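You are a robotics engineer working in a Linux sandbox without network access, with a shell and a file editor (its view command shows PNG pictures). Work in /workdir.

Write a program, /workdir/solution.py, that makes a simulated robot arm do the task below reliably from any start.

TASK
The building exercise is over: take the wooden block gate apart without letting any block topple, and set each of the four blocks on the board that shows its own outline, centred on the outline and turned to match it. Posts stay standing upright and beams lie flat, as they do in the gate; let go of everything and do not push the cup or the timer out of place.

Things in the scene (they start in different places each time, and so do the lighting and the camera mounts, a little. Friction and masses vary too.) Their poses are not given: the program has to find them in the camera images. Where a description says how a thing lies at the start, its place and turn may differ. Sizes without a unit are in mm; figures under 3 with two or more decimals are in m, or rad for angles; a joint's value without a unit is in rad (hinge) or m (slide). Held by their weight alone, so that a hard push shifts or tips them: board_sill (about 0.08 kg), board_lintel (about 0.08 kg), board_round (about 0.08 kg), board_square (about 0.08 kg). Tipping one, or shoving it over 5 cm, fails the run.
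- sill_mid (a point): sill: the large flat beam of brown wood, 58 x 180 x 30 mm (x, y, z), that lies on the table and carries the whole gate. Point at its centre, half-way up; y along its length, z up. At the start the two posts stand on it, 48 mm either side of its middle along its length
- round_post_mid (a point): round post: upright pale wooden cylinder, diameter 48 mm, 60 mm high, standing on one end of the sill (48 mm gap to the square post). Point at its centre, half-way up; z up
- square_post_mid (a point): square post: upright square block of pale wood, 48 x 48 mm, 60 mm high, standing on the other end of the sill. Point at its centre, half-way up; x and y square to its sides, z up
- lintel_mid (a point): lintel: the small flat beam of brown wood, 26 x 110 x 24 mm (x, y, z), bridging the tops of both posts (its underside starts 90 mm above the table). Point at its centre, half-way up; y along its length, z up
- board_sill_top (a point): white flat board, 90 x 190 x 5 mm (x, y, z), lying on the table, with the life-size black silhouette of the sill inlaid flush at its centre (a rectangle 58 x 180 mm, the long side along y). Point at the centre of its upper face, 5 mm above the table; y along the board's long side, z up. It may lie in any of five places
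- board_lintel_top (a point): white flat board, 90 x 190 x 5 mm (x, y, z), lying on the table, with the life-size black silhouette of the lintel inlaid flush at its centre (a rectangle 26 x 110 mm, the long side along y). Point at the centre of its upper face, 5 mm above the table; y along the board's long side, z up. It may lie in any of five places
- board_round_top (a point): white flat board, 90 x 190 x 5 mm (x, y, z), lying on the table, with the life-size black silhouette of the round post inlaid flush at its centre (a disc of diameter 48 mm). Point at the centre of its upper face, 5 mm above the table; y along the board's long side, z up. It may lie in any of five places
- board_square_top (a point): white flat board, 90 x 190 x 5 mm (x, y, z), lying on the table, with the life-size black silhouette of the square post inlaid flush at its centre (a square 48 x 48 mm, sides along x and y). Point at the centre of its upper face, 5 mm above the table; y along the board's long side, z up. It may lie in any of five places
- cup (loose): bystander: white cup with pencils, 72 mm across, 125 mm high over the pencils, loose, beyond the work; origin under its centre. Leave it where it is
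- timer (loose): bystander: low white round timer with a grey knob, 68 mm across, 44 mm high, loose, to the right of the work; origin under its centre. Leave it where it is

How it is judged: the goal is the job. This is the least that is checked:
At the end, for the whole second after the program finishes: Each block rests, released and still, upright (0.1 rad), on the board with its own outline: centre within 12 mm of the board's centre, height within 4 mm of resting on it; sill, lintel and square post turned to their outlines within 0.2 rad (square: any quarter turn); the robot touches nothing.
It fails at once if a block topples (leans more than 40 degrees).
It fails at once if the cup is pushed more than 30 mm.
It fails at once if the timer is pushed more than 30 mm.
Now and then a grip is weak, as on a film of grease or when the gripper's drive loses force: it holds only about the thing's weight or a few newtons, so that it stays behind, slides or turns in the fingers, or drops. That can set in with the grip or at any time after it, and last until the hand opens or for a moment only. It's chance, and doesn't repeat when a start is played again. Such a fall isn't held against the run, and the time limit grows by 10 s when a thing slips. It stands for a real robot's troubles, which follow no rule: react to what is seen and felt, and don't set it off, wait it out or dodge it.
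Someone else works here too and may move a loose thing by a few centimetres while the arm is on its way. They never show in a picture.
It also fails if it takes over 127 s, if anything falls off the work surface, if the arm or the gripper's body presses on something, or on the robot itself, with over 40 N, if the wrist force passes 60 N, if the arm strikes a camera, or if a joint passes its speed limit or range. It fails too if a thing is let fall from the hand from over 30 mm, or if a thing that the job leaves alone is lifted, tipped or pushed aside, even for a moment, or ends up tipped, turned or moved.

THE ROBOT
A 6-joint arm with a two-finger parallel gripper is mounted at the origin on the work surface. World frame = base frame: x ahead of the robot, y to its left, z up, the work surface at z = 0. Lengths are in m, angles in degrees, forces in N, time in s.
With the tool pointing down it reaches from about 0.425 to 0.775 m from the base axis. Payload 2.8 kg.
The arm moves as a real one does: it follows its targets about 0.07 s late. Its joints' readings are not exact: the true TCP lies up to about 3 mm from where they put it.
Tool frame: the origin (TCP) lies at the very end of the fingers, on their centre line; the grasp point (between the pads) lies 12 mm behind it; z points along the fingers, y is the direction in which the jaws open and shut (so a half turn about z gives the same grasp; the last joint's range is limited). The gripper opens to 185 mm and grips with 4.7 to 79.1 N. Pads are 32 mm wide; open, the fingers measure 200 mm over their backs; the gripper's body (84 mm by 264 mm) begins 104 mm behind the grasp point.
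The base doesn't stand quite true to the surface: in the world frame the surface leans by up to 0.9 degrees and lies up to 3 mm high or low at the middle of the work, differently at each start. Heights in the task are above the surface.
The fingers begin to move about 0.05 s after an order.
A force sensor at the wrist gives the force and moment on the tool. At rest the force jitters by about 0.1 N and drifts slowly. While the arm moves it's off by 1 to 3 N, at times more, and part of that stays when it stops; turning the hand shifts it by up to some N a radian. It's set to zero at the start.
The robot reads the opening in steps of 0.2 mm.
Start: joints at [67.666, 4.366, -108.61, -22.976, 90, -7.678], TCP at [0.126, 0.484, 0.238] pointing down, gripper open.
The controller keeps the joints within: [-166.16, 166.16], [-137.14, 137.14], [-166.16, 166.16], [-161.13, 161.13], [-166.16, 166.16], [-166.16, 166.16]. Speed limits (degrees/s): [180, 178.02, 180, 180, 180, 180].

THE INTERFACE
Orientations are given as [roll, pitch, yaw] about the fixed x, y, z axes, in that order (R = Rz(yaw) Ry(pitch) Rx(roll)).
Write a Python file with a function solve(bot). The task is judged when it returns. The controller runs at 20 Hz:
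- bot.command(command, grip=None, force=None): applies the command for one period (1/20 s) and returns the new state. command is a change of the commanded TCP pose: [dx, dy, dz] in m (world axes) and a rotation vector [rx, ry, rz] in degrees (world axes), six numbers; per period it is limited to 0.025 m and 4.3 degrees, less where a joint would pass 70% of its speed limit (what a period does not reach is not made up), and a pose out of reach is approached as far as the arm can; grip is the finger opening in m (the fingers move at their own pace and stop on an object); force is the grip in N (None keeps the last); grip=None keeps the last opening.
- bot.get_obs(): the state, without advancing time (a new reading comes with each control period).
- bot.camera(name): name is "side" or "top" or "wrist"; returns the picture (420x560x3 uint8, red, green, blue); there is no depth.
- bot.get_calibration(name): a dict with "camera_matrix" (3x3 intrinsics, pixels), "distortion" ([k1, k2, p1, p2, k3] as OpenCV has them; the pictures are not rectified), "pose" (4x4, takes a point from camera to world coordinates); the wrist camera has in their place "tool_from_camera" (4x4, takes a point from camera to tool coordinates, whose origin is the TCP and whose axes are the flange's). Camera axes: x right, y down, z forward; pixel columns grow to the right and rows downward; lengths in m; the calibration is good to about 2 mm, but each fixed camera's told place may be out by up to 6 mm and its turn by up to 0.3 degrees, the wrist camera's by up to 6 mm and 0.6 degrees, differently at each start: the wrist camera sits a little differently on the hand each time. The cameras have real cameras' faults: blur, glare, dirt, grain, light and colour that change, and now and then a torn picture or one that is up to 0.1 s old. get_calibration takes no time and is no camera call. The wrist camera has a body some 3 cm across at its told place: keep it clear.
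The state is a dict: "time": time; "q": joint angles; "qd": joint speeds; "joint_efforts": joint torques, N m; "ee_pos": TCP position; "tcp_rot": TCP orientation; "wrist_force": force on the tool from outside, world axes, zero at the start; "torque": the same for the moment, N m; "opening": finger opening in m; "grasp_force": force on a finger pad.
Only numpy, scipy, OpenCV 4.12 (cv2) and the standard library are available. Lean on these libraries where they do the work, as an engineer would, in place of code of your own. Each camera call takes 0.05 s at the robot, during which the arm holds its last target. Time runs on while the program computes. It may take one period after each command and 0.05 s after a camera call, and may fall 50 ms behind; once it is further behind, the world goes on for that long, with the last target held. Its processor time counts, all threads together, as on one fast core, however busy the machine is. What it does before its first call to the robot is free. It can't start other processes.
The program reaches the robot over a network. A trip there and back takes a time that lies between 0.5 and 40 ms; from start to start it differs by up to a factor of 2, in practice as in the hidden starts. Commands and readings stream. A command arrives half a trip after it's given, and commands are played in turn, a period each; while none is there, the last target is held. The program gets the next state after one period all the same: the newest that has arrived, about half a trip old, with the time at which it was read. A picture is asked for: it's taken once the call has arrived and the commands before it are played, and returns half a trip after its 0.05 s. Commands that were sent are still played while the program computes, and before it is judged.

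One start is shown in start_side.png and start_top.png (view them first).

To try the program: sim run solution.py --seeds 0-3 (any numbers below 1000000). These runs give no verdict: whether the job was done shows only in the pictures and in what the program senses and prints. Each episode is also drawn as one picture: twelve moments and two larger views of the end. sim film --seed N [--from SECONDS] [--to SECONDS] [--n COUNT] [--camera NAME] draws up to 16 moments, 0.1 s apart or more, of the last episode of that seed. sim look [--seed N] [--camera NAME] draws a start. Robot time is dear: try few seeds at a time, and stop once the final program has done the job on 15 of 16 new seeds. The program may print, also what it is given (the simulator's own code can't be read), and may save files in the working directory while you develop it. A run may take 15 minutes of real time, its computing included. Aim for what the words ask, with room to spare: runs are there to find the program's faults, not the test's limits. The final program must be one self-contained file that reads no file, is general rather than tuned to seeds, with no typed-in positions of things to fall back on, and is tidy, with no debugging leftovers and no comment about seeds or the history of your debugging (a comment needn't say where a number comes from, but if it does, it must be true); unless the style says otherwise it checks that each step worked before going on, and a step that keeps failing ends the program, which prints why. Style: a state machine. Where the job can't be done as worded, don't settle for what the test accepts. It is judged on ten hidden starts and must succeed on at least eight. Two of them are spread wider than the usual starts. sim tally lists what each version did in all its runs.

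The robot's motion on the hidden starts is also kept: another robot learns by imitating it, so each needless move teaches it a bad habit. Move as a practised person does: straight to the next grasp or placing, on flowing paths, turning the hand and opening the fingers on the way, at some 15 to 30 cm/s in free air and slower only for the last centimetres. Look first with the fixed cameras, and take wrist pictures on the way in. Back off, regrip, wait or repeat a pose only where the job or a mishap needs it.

View /workdir/start_side.png

View /workdir/start_top.png

```bash
cd /workdir; ls -la; sim --help; sim run --help; sim look --help; sim film --help; nproc; python3 -c "import cv2,scipy,numpy;print(cv2.__version__,scipy.__version__,numpy.__version__)"; python3 -c "import matplotlib"
```

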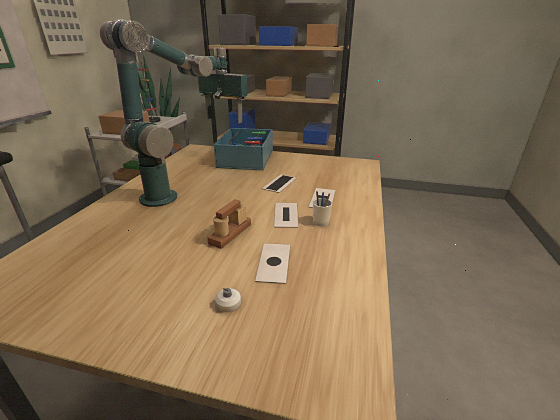

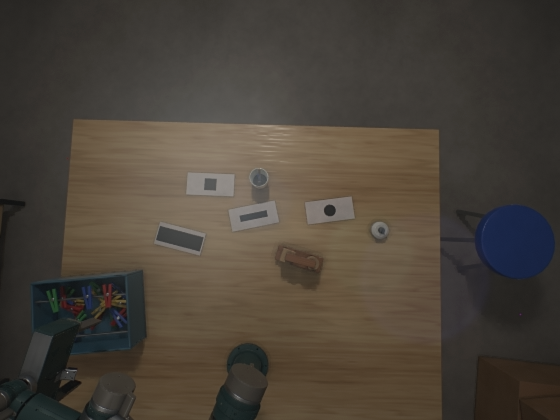

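```text
total 584
drwxr-xr-x  3 agent agent   4096 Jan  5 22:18 .
drwxr-xr-x 23 root  root    4096 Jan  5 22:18 ..
drwxr-xr-x  2 agent agent   4096 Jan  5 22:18 pics
-rw-r--r--  1 agent agent 372915 Jan  1  1970 start_side.png
-rw-r--r--  1 agent agent 207911 Jan  1  1970 start_top.png
usage: sim [-h] {run,look,film,tally} ...

positional arguments:
  {run,look,film,tally}

options:
  -h, --help            show this help message and exit
usage: sim run [-h] [--seeds SEEDS] [--film] program

positional arguments:
  program

options:
  -h, --help     show this help message and exit
  --seeds SEEDS
  --film
usage: sim look [-h] [--seed SEED] [--camera CAMERA]

options:
  -h, --help       show this help message and exit
  --seed SEED
  --camera CAMERA
usage: sim film [-h] [--seed SEED] [--from START] [--to STOP] [--n N]
                [--camera CAMERA]

options:
  -h, --help       show this help message and exit
  --seed SEED
  --from START
  --to STOP
  --n N
  --camera CAMERA
4
4.12.0 1.16.1 2.3.5
Traceback (most recent call last):
  File "<string>", line 1, in <module>
    import matplotlib
ModuleNotFoundError: No module named 'matplotlib'
```

```bash
cd /workdir; mkdir -p data; cat > probe.py <<'E'
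import numpy as np, cv2, pickle, time, os
def solve(bot):
    o=bot.get_obs()
    d={'obs':o}
    for n in ('top','side','wrist'):
        d[n]=[bot.camera(n) for i in range(3)]
        d[n+'_cal']=bot.get_calibration(n)
    k=int(time.time()*1000)
    pickle.dump(d,open(f'/workdir/data/s_{k}.pkl','wb'))
    print(k)
    np.set_printoptions(precision=4,suppress=True)
    print(o)
    for n in ('top','side','wrist'): print(d[n+'_cal'])
E
time sim run probe.py --seeds 0; ls data pics; sim look --seed 1; sim look --seed 1 --camera wrist; sim tally
```

```text
seed 0: ran (2.01 s)
  peaks (forces smoothed over 0.04 s; joint_speed as a share of its limit): {'wrist_N': 0.02, 'joint_speed': 0.0}
  printed:
    1799187661541
    {'time': 0.0, 'q': array([  67.6658,    4.3973, -108.658 ,  -22.9453,   90.0003,   -7.6791]), 'qd': array([ 0.0309, -0.0146, -0.0582, -0.0276, -0.0469, -0.0014]), 'joint_efforts': array([ -0.0005, -27.8256,  18.0223,  -5.4274,  -0.013 ,   0.0163]), 'ee_pos': array([0.1263, 0.4833, 0.2377]), 'tcp_rot': array([-179.985 ,    0.109 ,   75.3449]), 'wrist_force': array([0., 0., 0.]), 'torque': array([-0.0001, -0.0009,  0.0005]), 'grasp_force': 0.0, 'opening': 0.18456899999999998}
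    {'camera_matrix': array([[306.3142,   0.    , 278.45  ],
           [  0.    , 306.3142, 210.1242],
           [  0.    ,   0.    ,   1.    ]]), 'distortion': array([0., 0., 0., 0., 0.]), 'pose': array([[-0.0074, -0.9979,  0.0639,  0.5142],
           [-1.    ,  0.0077,  0.0057, -0.1115],
           [-0.0062, -0.0639, -0.9979,  1.2274],
           [ 0.    ,  0.    ,  0.    ,  1.    ]])}
    {'camera_matrix': array([[320.4075,   0.    , 281.2413],
           [  0.    , 320.4513, 205.6675],
           [  0.    ,   0.    ,   1.    ]]), 'distortion': array([-0.033 ,  0.0374,  0.0003, -0.0001, -0.013 ]), 'pose': array([[ 0.9733,  0.1137, -0.1994,  0.8155],
           [ 0.2293, -0.441 ,  0.8677, -1.0908],
           [ 0.0107, -0.8903, -0.4553,  0.6087],
           [ 0.    ,  0.    ,  0.    ,  1.    ]])}
    {'camera_matrix': array([[234.9492,   0.    , 279.5   ],
           [  0.    , 234.9492, 209.5   ],
           [  0.    ,   0.    ,   1.    ]]), 'distortion': array([0., 0., 0., 0., 0.]), 'tool_from_camera': array([[-0.0002, -0.9686, -0.2485,  0.0812],
           [ 1.    , -0.    , -0.0007, -0.0086],
           [ 0.0007, -0.2485,  0.9686, -0.2098],
           [ 0.    ,  0.    ,  0.    ,  1.    ]])}
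1 run
data:
s_1799187661541.pkl

pics:
picture: /workdir/pics/look_1.png
picture: /workdir/pics/look_2.png
version 1, probe.py: 1 runs, on seeds 0; peak wrist force 0 N, highest fall 0 mm, largest shift of a thing to be left alone 0 mm
The program as it stands hasn't run.

real	0m6.806s
user	0m0.035s
sys	0m0.018s
```

View /workdir/pics/look_1.png

View /workdir/pics/look_2.png

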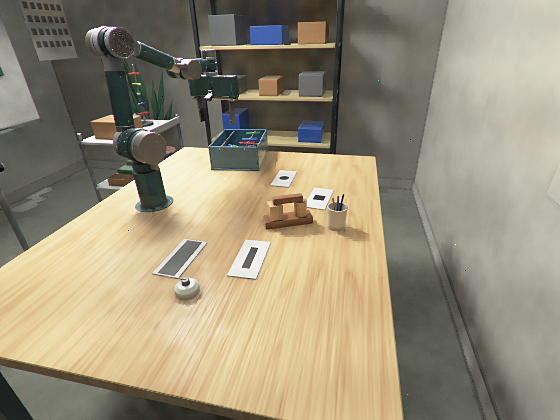

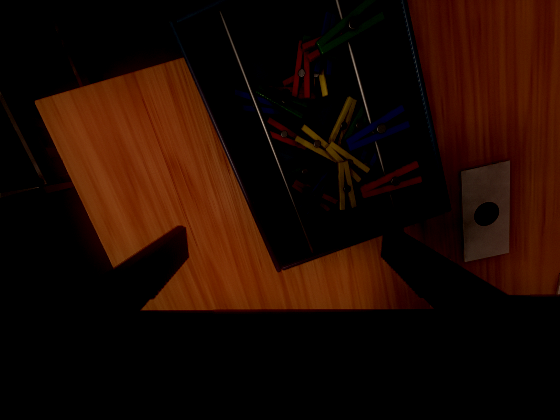

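```bash
cd /workdir; mv data/s_*.pkl data/start_0.pkl; sed -i '/print(o)/d;/_cal\x27\])$/d' probe.py; cat probe.py | tail -5; for s in 1 2 3 4 5 6 7 8 9 10 11; do sim run probe.py --seeds $s | head -1; mv data/s_*.pkl data/start_$s.pkl; done
cat > mont.py <<'E'
import pickle,cv2,numpy as np
D=[pickle.load(open(f'data/start_{i}.pkl','rb')) for i in range(12)]
for n in ('top','side','wrist'):
    im=np.vstack([np.hstack([D[r*3+c][n][0] for c in range(3)]) for r in range(4)])
    cv2.imwrite(f'pics/m_{n}.png',im[...,::-1])
E
python3 mont.py
```

```text
        d[n+'_cal']=bot.get_calibration(n)
    k=int(time.time()*1000)
    pickle.dump(d,open(f'/workdir/data/s_{k}.pkl','wb'))
    print(k)
    np.set_printoptions(precision=4,suppress=True)
seed 1: ran (1.92 s)
seed 2: ran (2.03 s)
seed 3: ran (1.92 s)
seed 4: ran (1.91 s)
seed 5: ran (2.01 s)
seed 6: ran (2.04 s)
seed 7: ran (2.0 s)
seed 8: ran (1.92 s)
seed 9: ran (1.99 s)
seed 10: ran (1.95 s)
seed 11: ran (1.95 s)
```

View /workdir/pics/m_top.png

View /workdir/pics/m_side.png

View /workdir/pics/m_wrist.png

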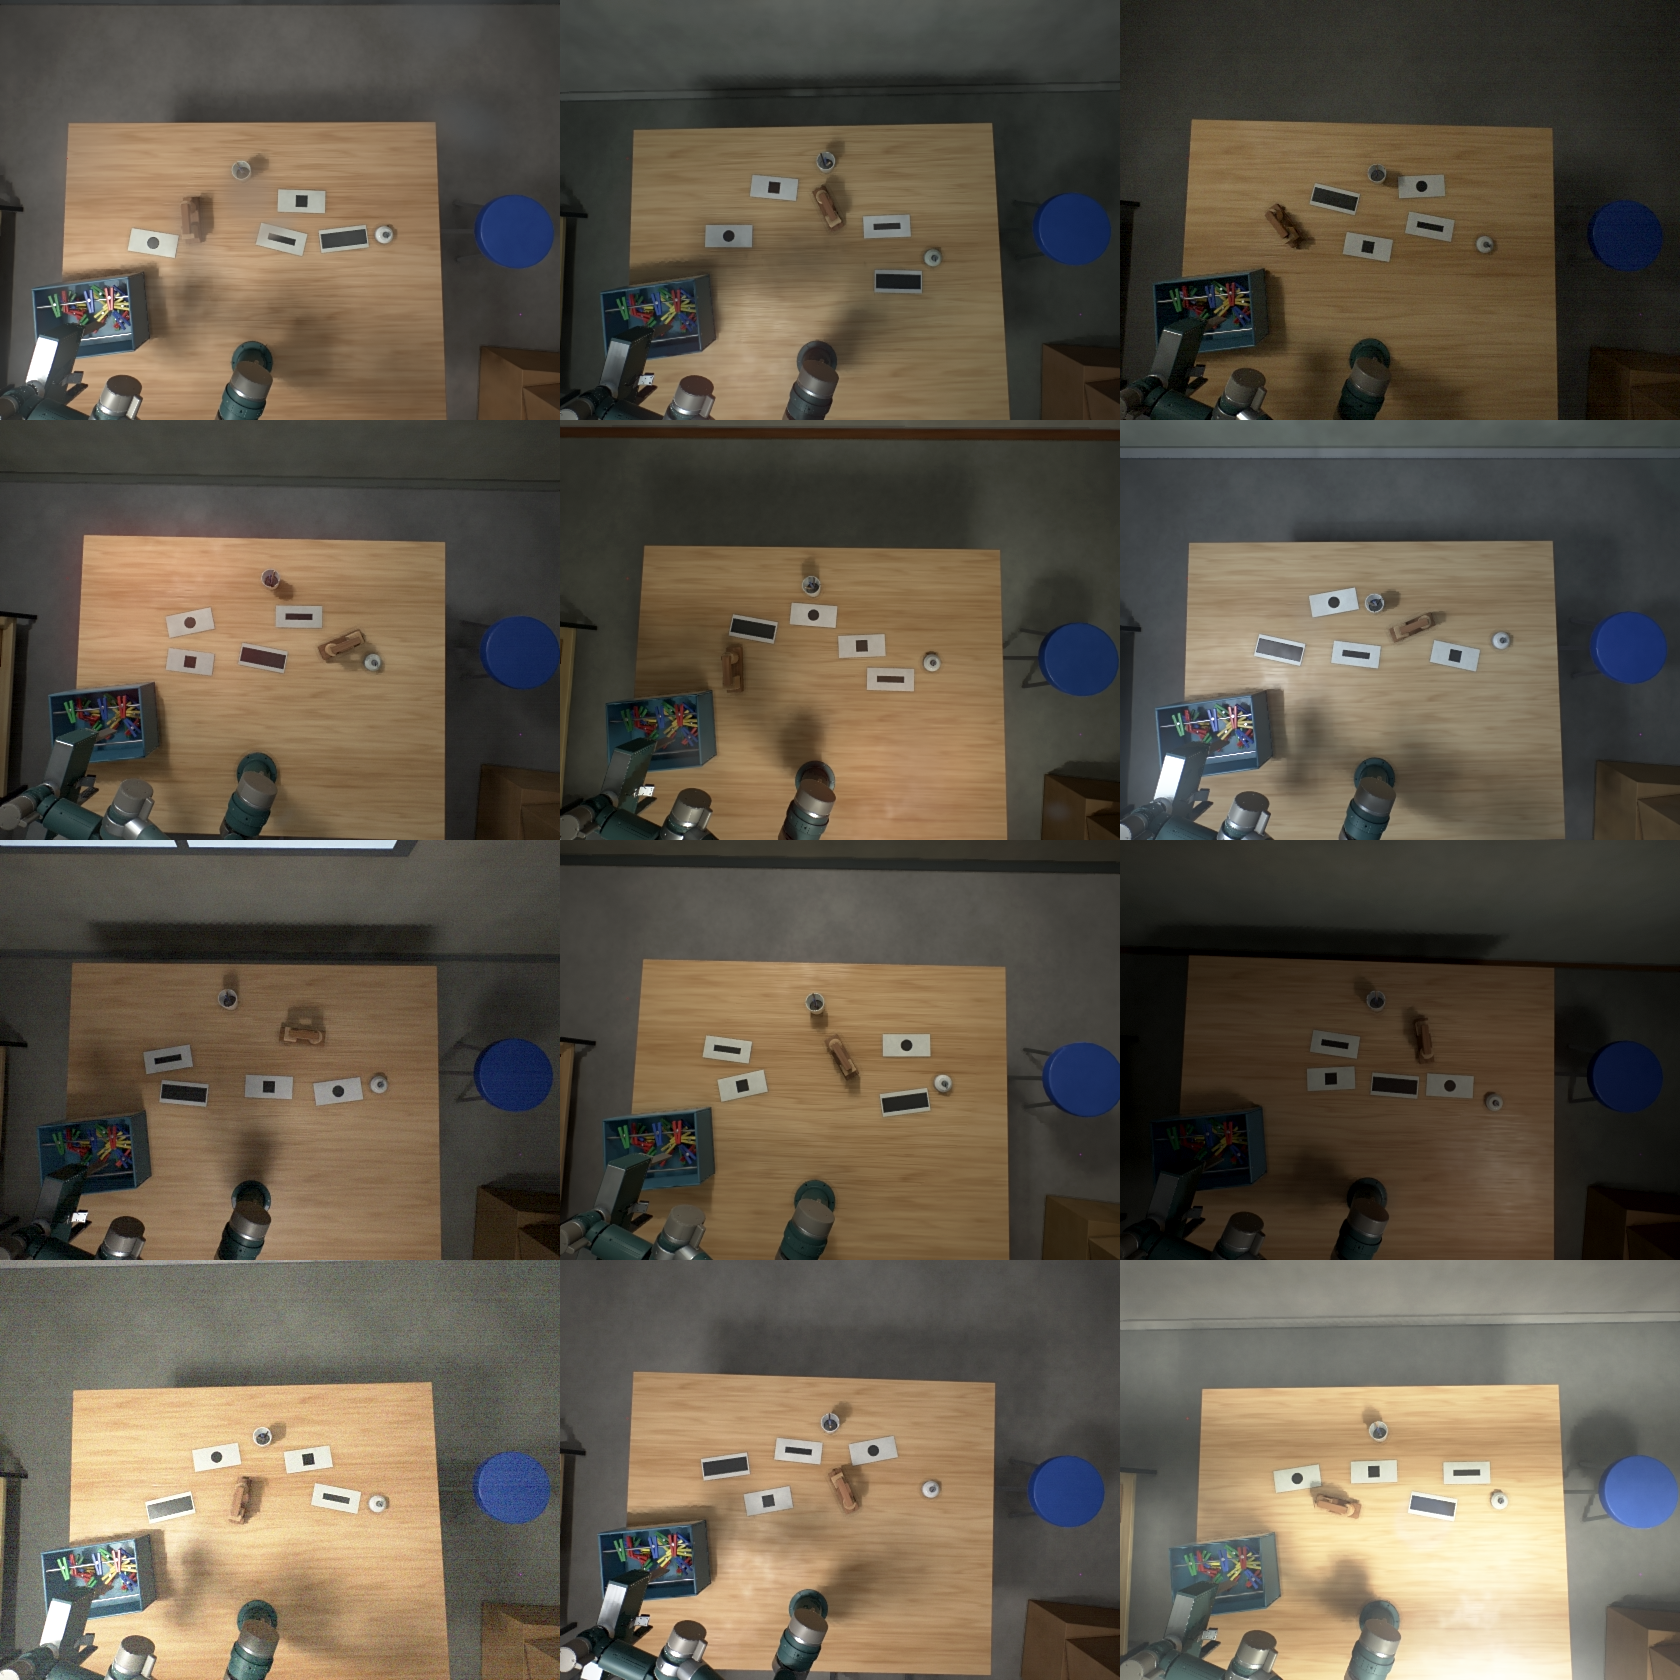

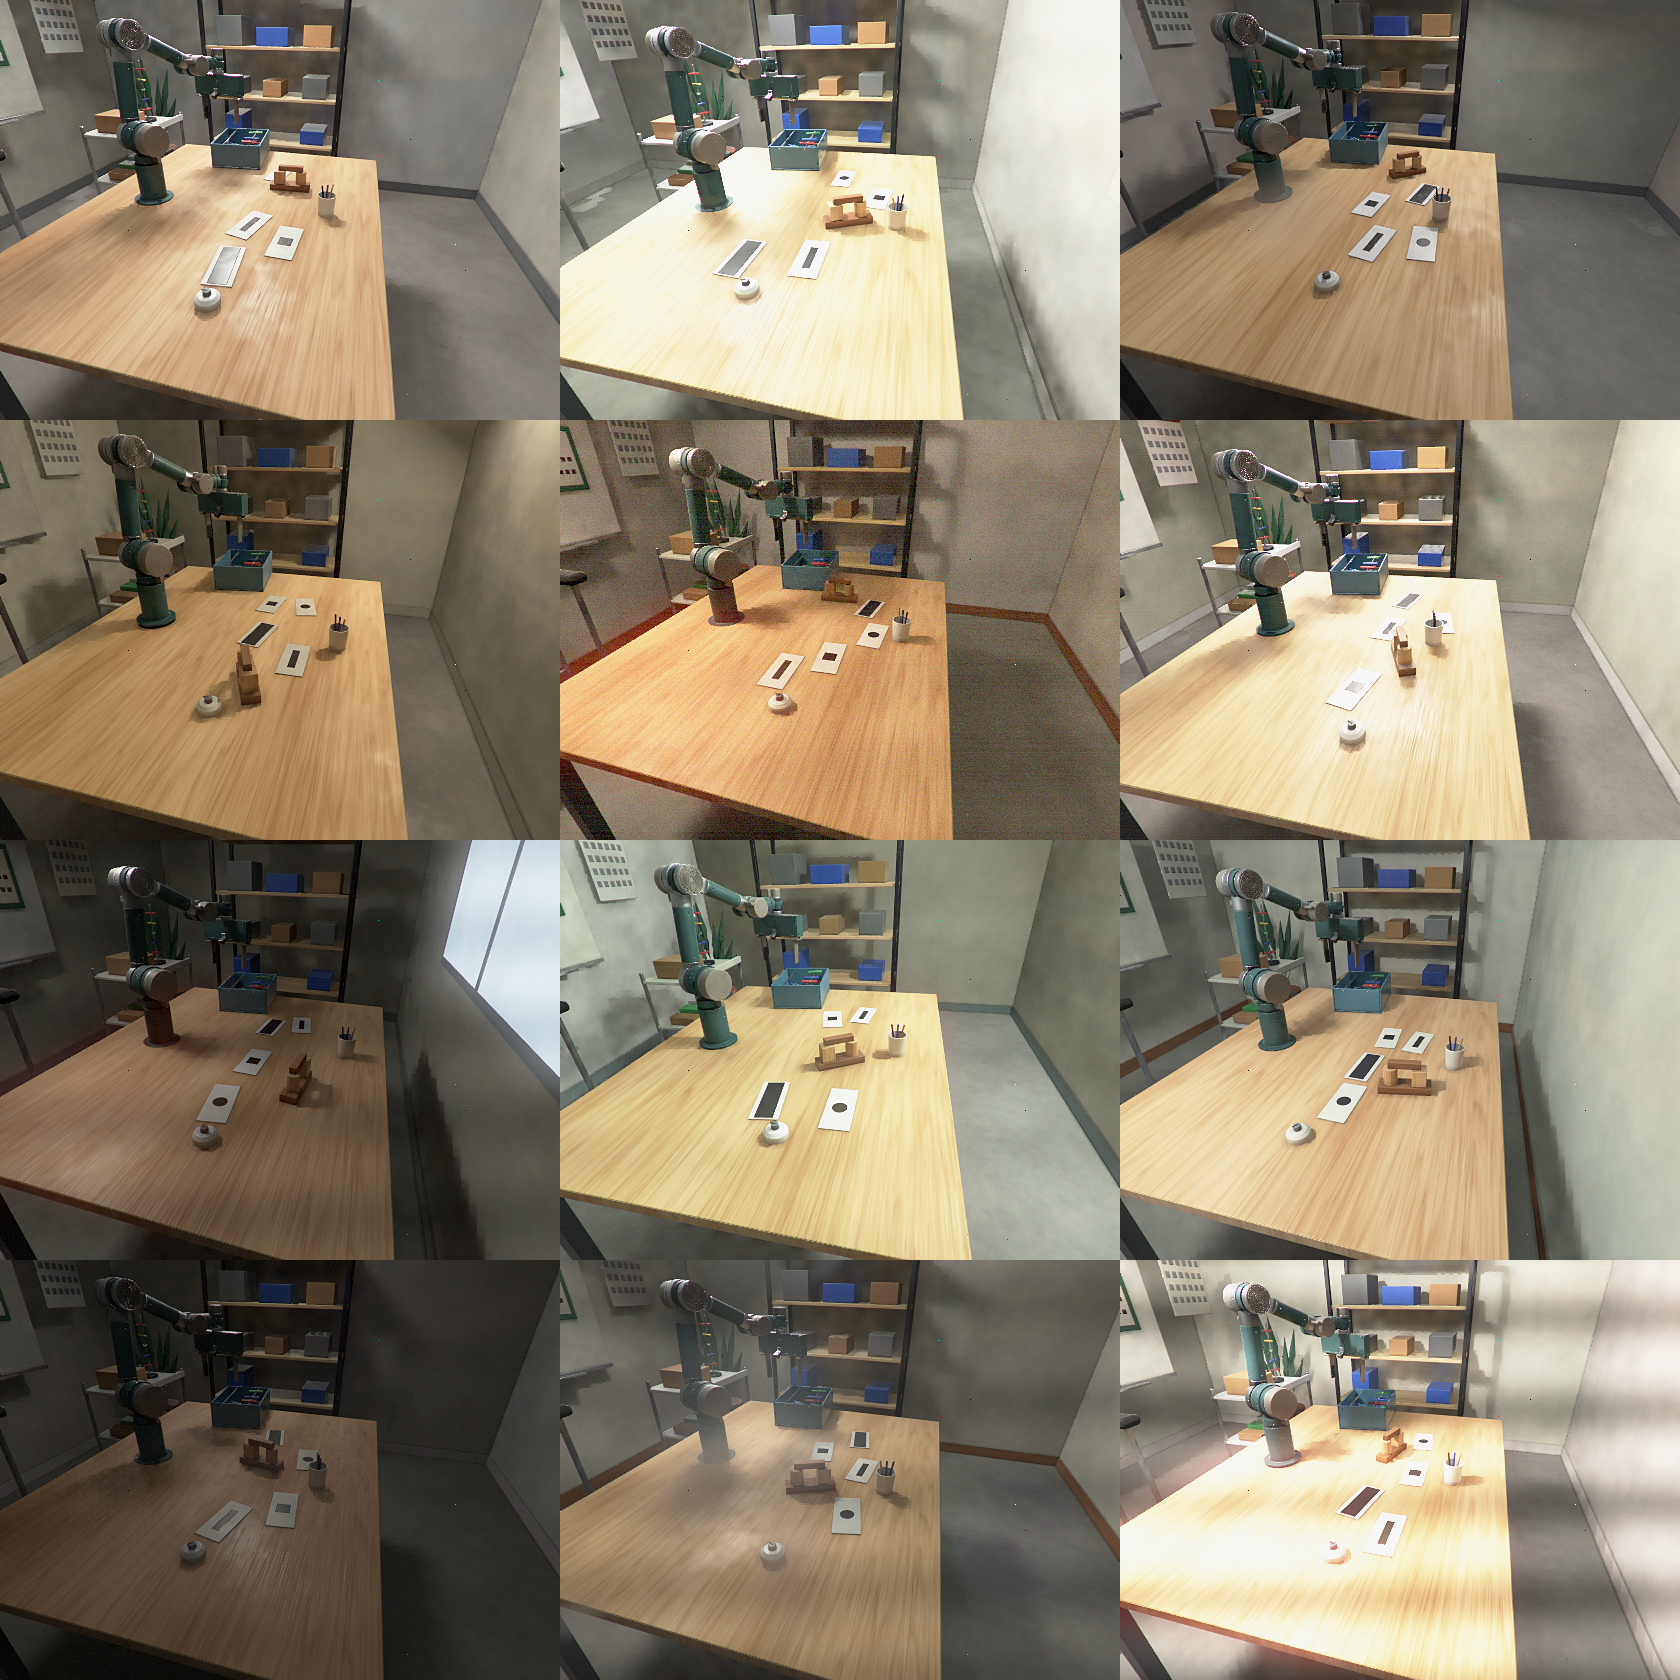

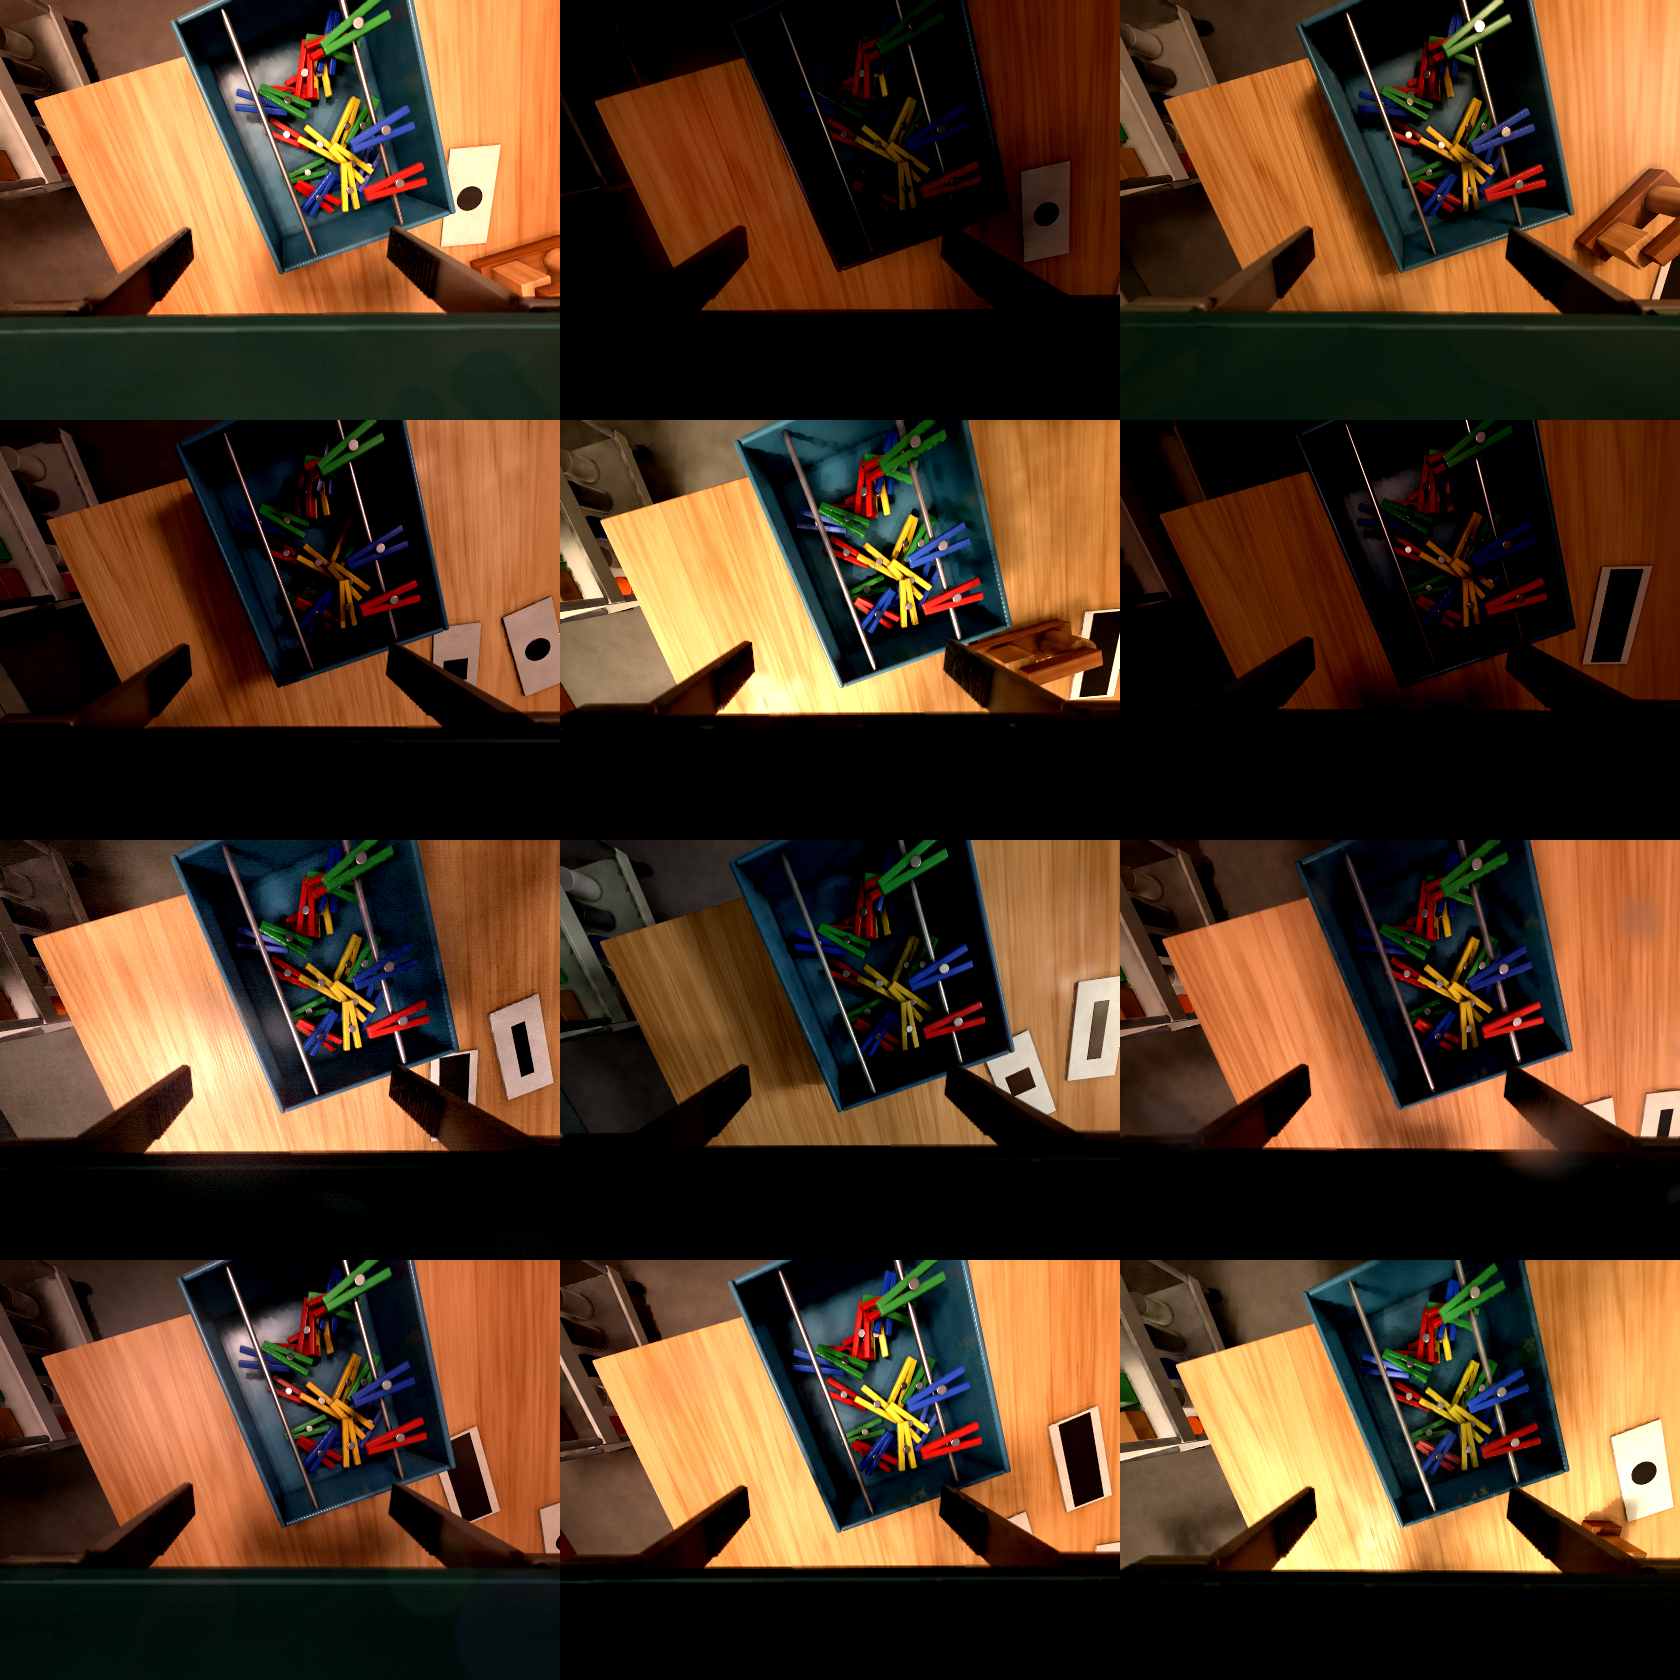

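```bash
cd /workdir; cat > z.py <<'E'
import pickle,cv2,numpy as np
np.set_printoptions(precision=4,suppress=True,linewidth=160)
D=[pickle.load(open(f'data/start_{i}.pkl','rb')) for i in range(12)]
G=[(196,217),(268,207),(168,226),(342,226),(173,248),(292,207),(302,194),(283,217),(303,200),(241,240),(284,228),(216,242)]
S=[(290,180),(288,212),(288,166),(247,257),(279,168),(283,232),(297,238),(280,212),(285,237),(261,193),(250,218),(271,186)]
t=[]
for d,g,s in zip(D,G,S):
    for n,c in (('top',g),('side',s)):
        im=d[n][0].astype(np.float32)[c[1]-36:c[1]+36,c[0]-36:c[0]+36]
        im=im/np.percentile(im,99)*255
        t.append(cv2.resize(im,None,fx=4,fy=4,interpolation=cv2.INTER_CUBIC))
    print(d['wrist_cal']['tool_from_camera'][:3,3],d['wrist_cal']['tool_from_camera'][:3,2],d['wrist_cal']['camera_matrix'][0],d['top_cal']['camera_matrix'][0],d['top_cal']['pose'][:3,3],[int(x.mean()) for x in d['wrist']],[int(x.mean()) for x in d['top']])
cv2.imwrite('pics/z.png',np.vstack([np.hstack(t[r*6:r*6+6]) for r in range(4)])[...,::-1].clip(0,255).astype(np.uint8))
t=[]
for d in D:
    c=d['wrist_cal'];T=np.linalg.inv(c['tool_from_camera']);K=c['camera_matrix'];o=d['obs']['opening']/2
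    for sg,u0 in((-1,140),(1,368)):
        im=(d['wrist'][0][215:287,u0:u0+72]/255.)**.5*255
        im=cv2.resize(im,None,fx=4,fy=4,interpolation=cv2.INTER_CUBIC).clip(0,255).astype(np.uint8)
        for x in(-.016,.016):
            for z in (0,-.024):
                p=K@(T@[x,sg*o,z,1])[:3];p=p[:2]/p[2]
                cv2.circle(im,tuple(((p-[u0,215]+.5)*4).astype(int)),2,(0,255,0),-1)
        t.append(im)
cv2.imwrite('pics/z2.png',np.vstack([np.hstack(t[r*6:r*6+6]) for r in range(4)])[...,::-1])
E
python3 z.py
```

View /workdir/pics/z.png

View /workdir/pics/z2.png

```text
[ 0.0812 -0.0086 -0.2098] [-0.2485 -0.0007  0.9686] [234.9492   0.     279.5   ] [306.3142   0.     278.45  ] [ 0.5142 -0.1115  1.2274] [91, 89, 92] [96, 96, 96]
[ 0.0812 -0.0086 -0.2098] [-0.2485 -0.0007  0.9686] [234.9492   0.     279.5   ] [306.3142   0.     278.45  ] [ 0.5118 -0.0897  1.2467] [16, 15, 15] [73, 73, 73]
[ 0.0812 -0.0086 -0.2098] [-0.2485 -0.0007  0.9686] [234.9492   0.     279.5   ] [306.3142   0.     278.45  ] [ 0.5045 -0.0868  1.2506] [59, 61, 59] [55, 56, 55]
[ 0.0812 -0.0086 -0.2098] [-0.2485 -0.0007  0.9686] [234.9492   0.     279.5   ] [306.3142   0.     278.45  ] [ 0.5022 -0.096   1.2488] [34, 34, 34] [83, 83, 83]
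[ 0.0812 -0.0086 -0.2098] [-0.2485 -0.0007  0.9686] [234.9492   0.     279.5   ] [306.3142   0.     278.45  ] [ 0.5084 -0.1005  1.253 ] [71, 70, 72] [73, 73, 73]
[ 0.0812 -0.0086 -0.2098] [-0.2485 -0.0007  0.9686] [234.9492   0.     279.5   ] [306.3142   0.     278.45  ] [ 0.5066 -0.0948  1.2362] [12, 12, 12] [92, 92, 92]
[ 0.0812 -0.0086 -0.2098] [-0.2485 -0.0007  0.9686] [234.9492   0.     279.5   ] [306.3142   0.     278.45  ] [ 0.5467 -0.1081  1.2422] [68, 72, 69] [74, 73, 74]
[ 0.0812 -0.0086 -0.2098] [-0.2485 -0.0007  0.9686] [234.9492   0.     279.5   ] [306.3142   0.     278.45  ] [ 0.4845 -0.1151  1.2305] [41, 42, 41] [81, 80, 81]
[ 0.0812 -0.0086 -0.2098] [-0.2485 -0.0007  0.9686] [234.9492   0.     279.5   ] [306.3142   0.     278.45  ] [ 0.5348 -0.0807  1.2418] [56, 50, 53] [38, 36, 38]
[ 0.0812 -0.0086 -0.2098] [-0.2485 -0.0007  0.9686] [234.9492   0.     279.5   ] [306.3142   0.     278.45  ] [ 0.5193 -0.0847  1.2505] [57, 52, 52] [132, 132, 132]
[ 0.0812 -0.0086 -0.2098] [-0.2485 -0.0007  0.9686] [234.9492   0.     279.5   ] [306.3142   0.     278.45  ] [ 0.546  -0.1076  1.2581] [76, 76, 79] [101, 101, 101]
[ 0.0812 -0.0086 -0.2098] [-0.2485 -0.0007  0.9686] [234.9492   0.     279.5   ] [306.3142   0.     278.45  ] [ 0.496  -0.0927  1.2533] [80, 81, 77] [145, 155, 148]
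```

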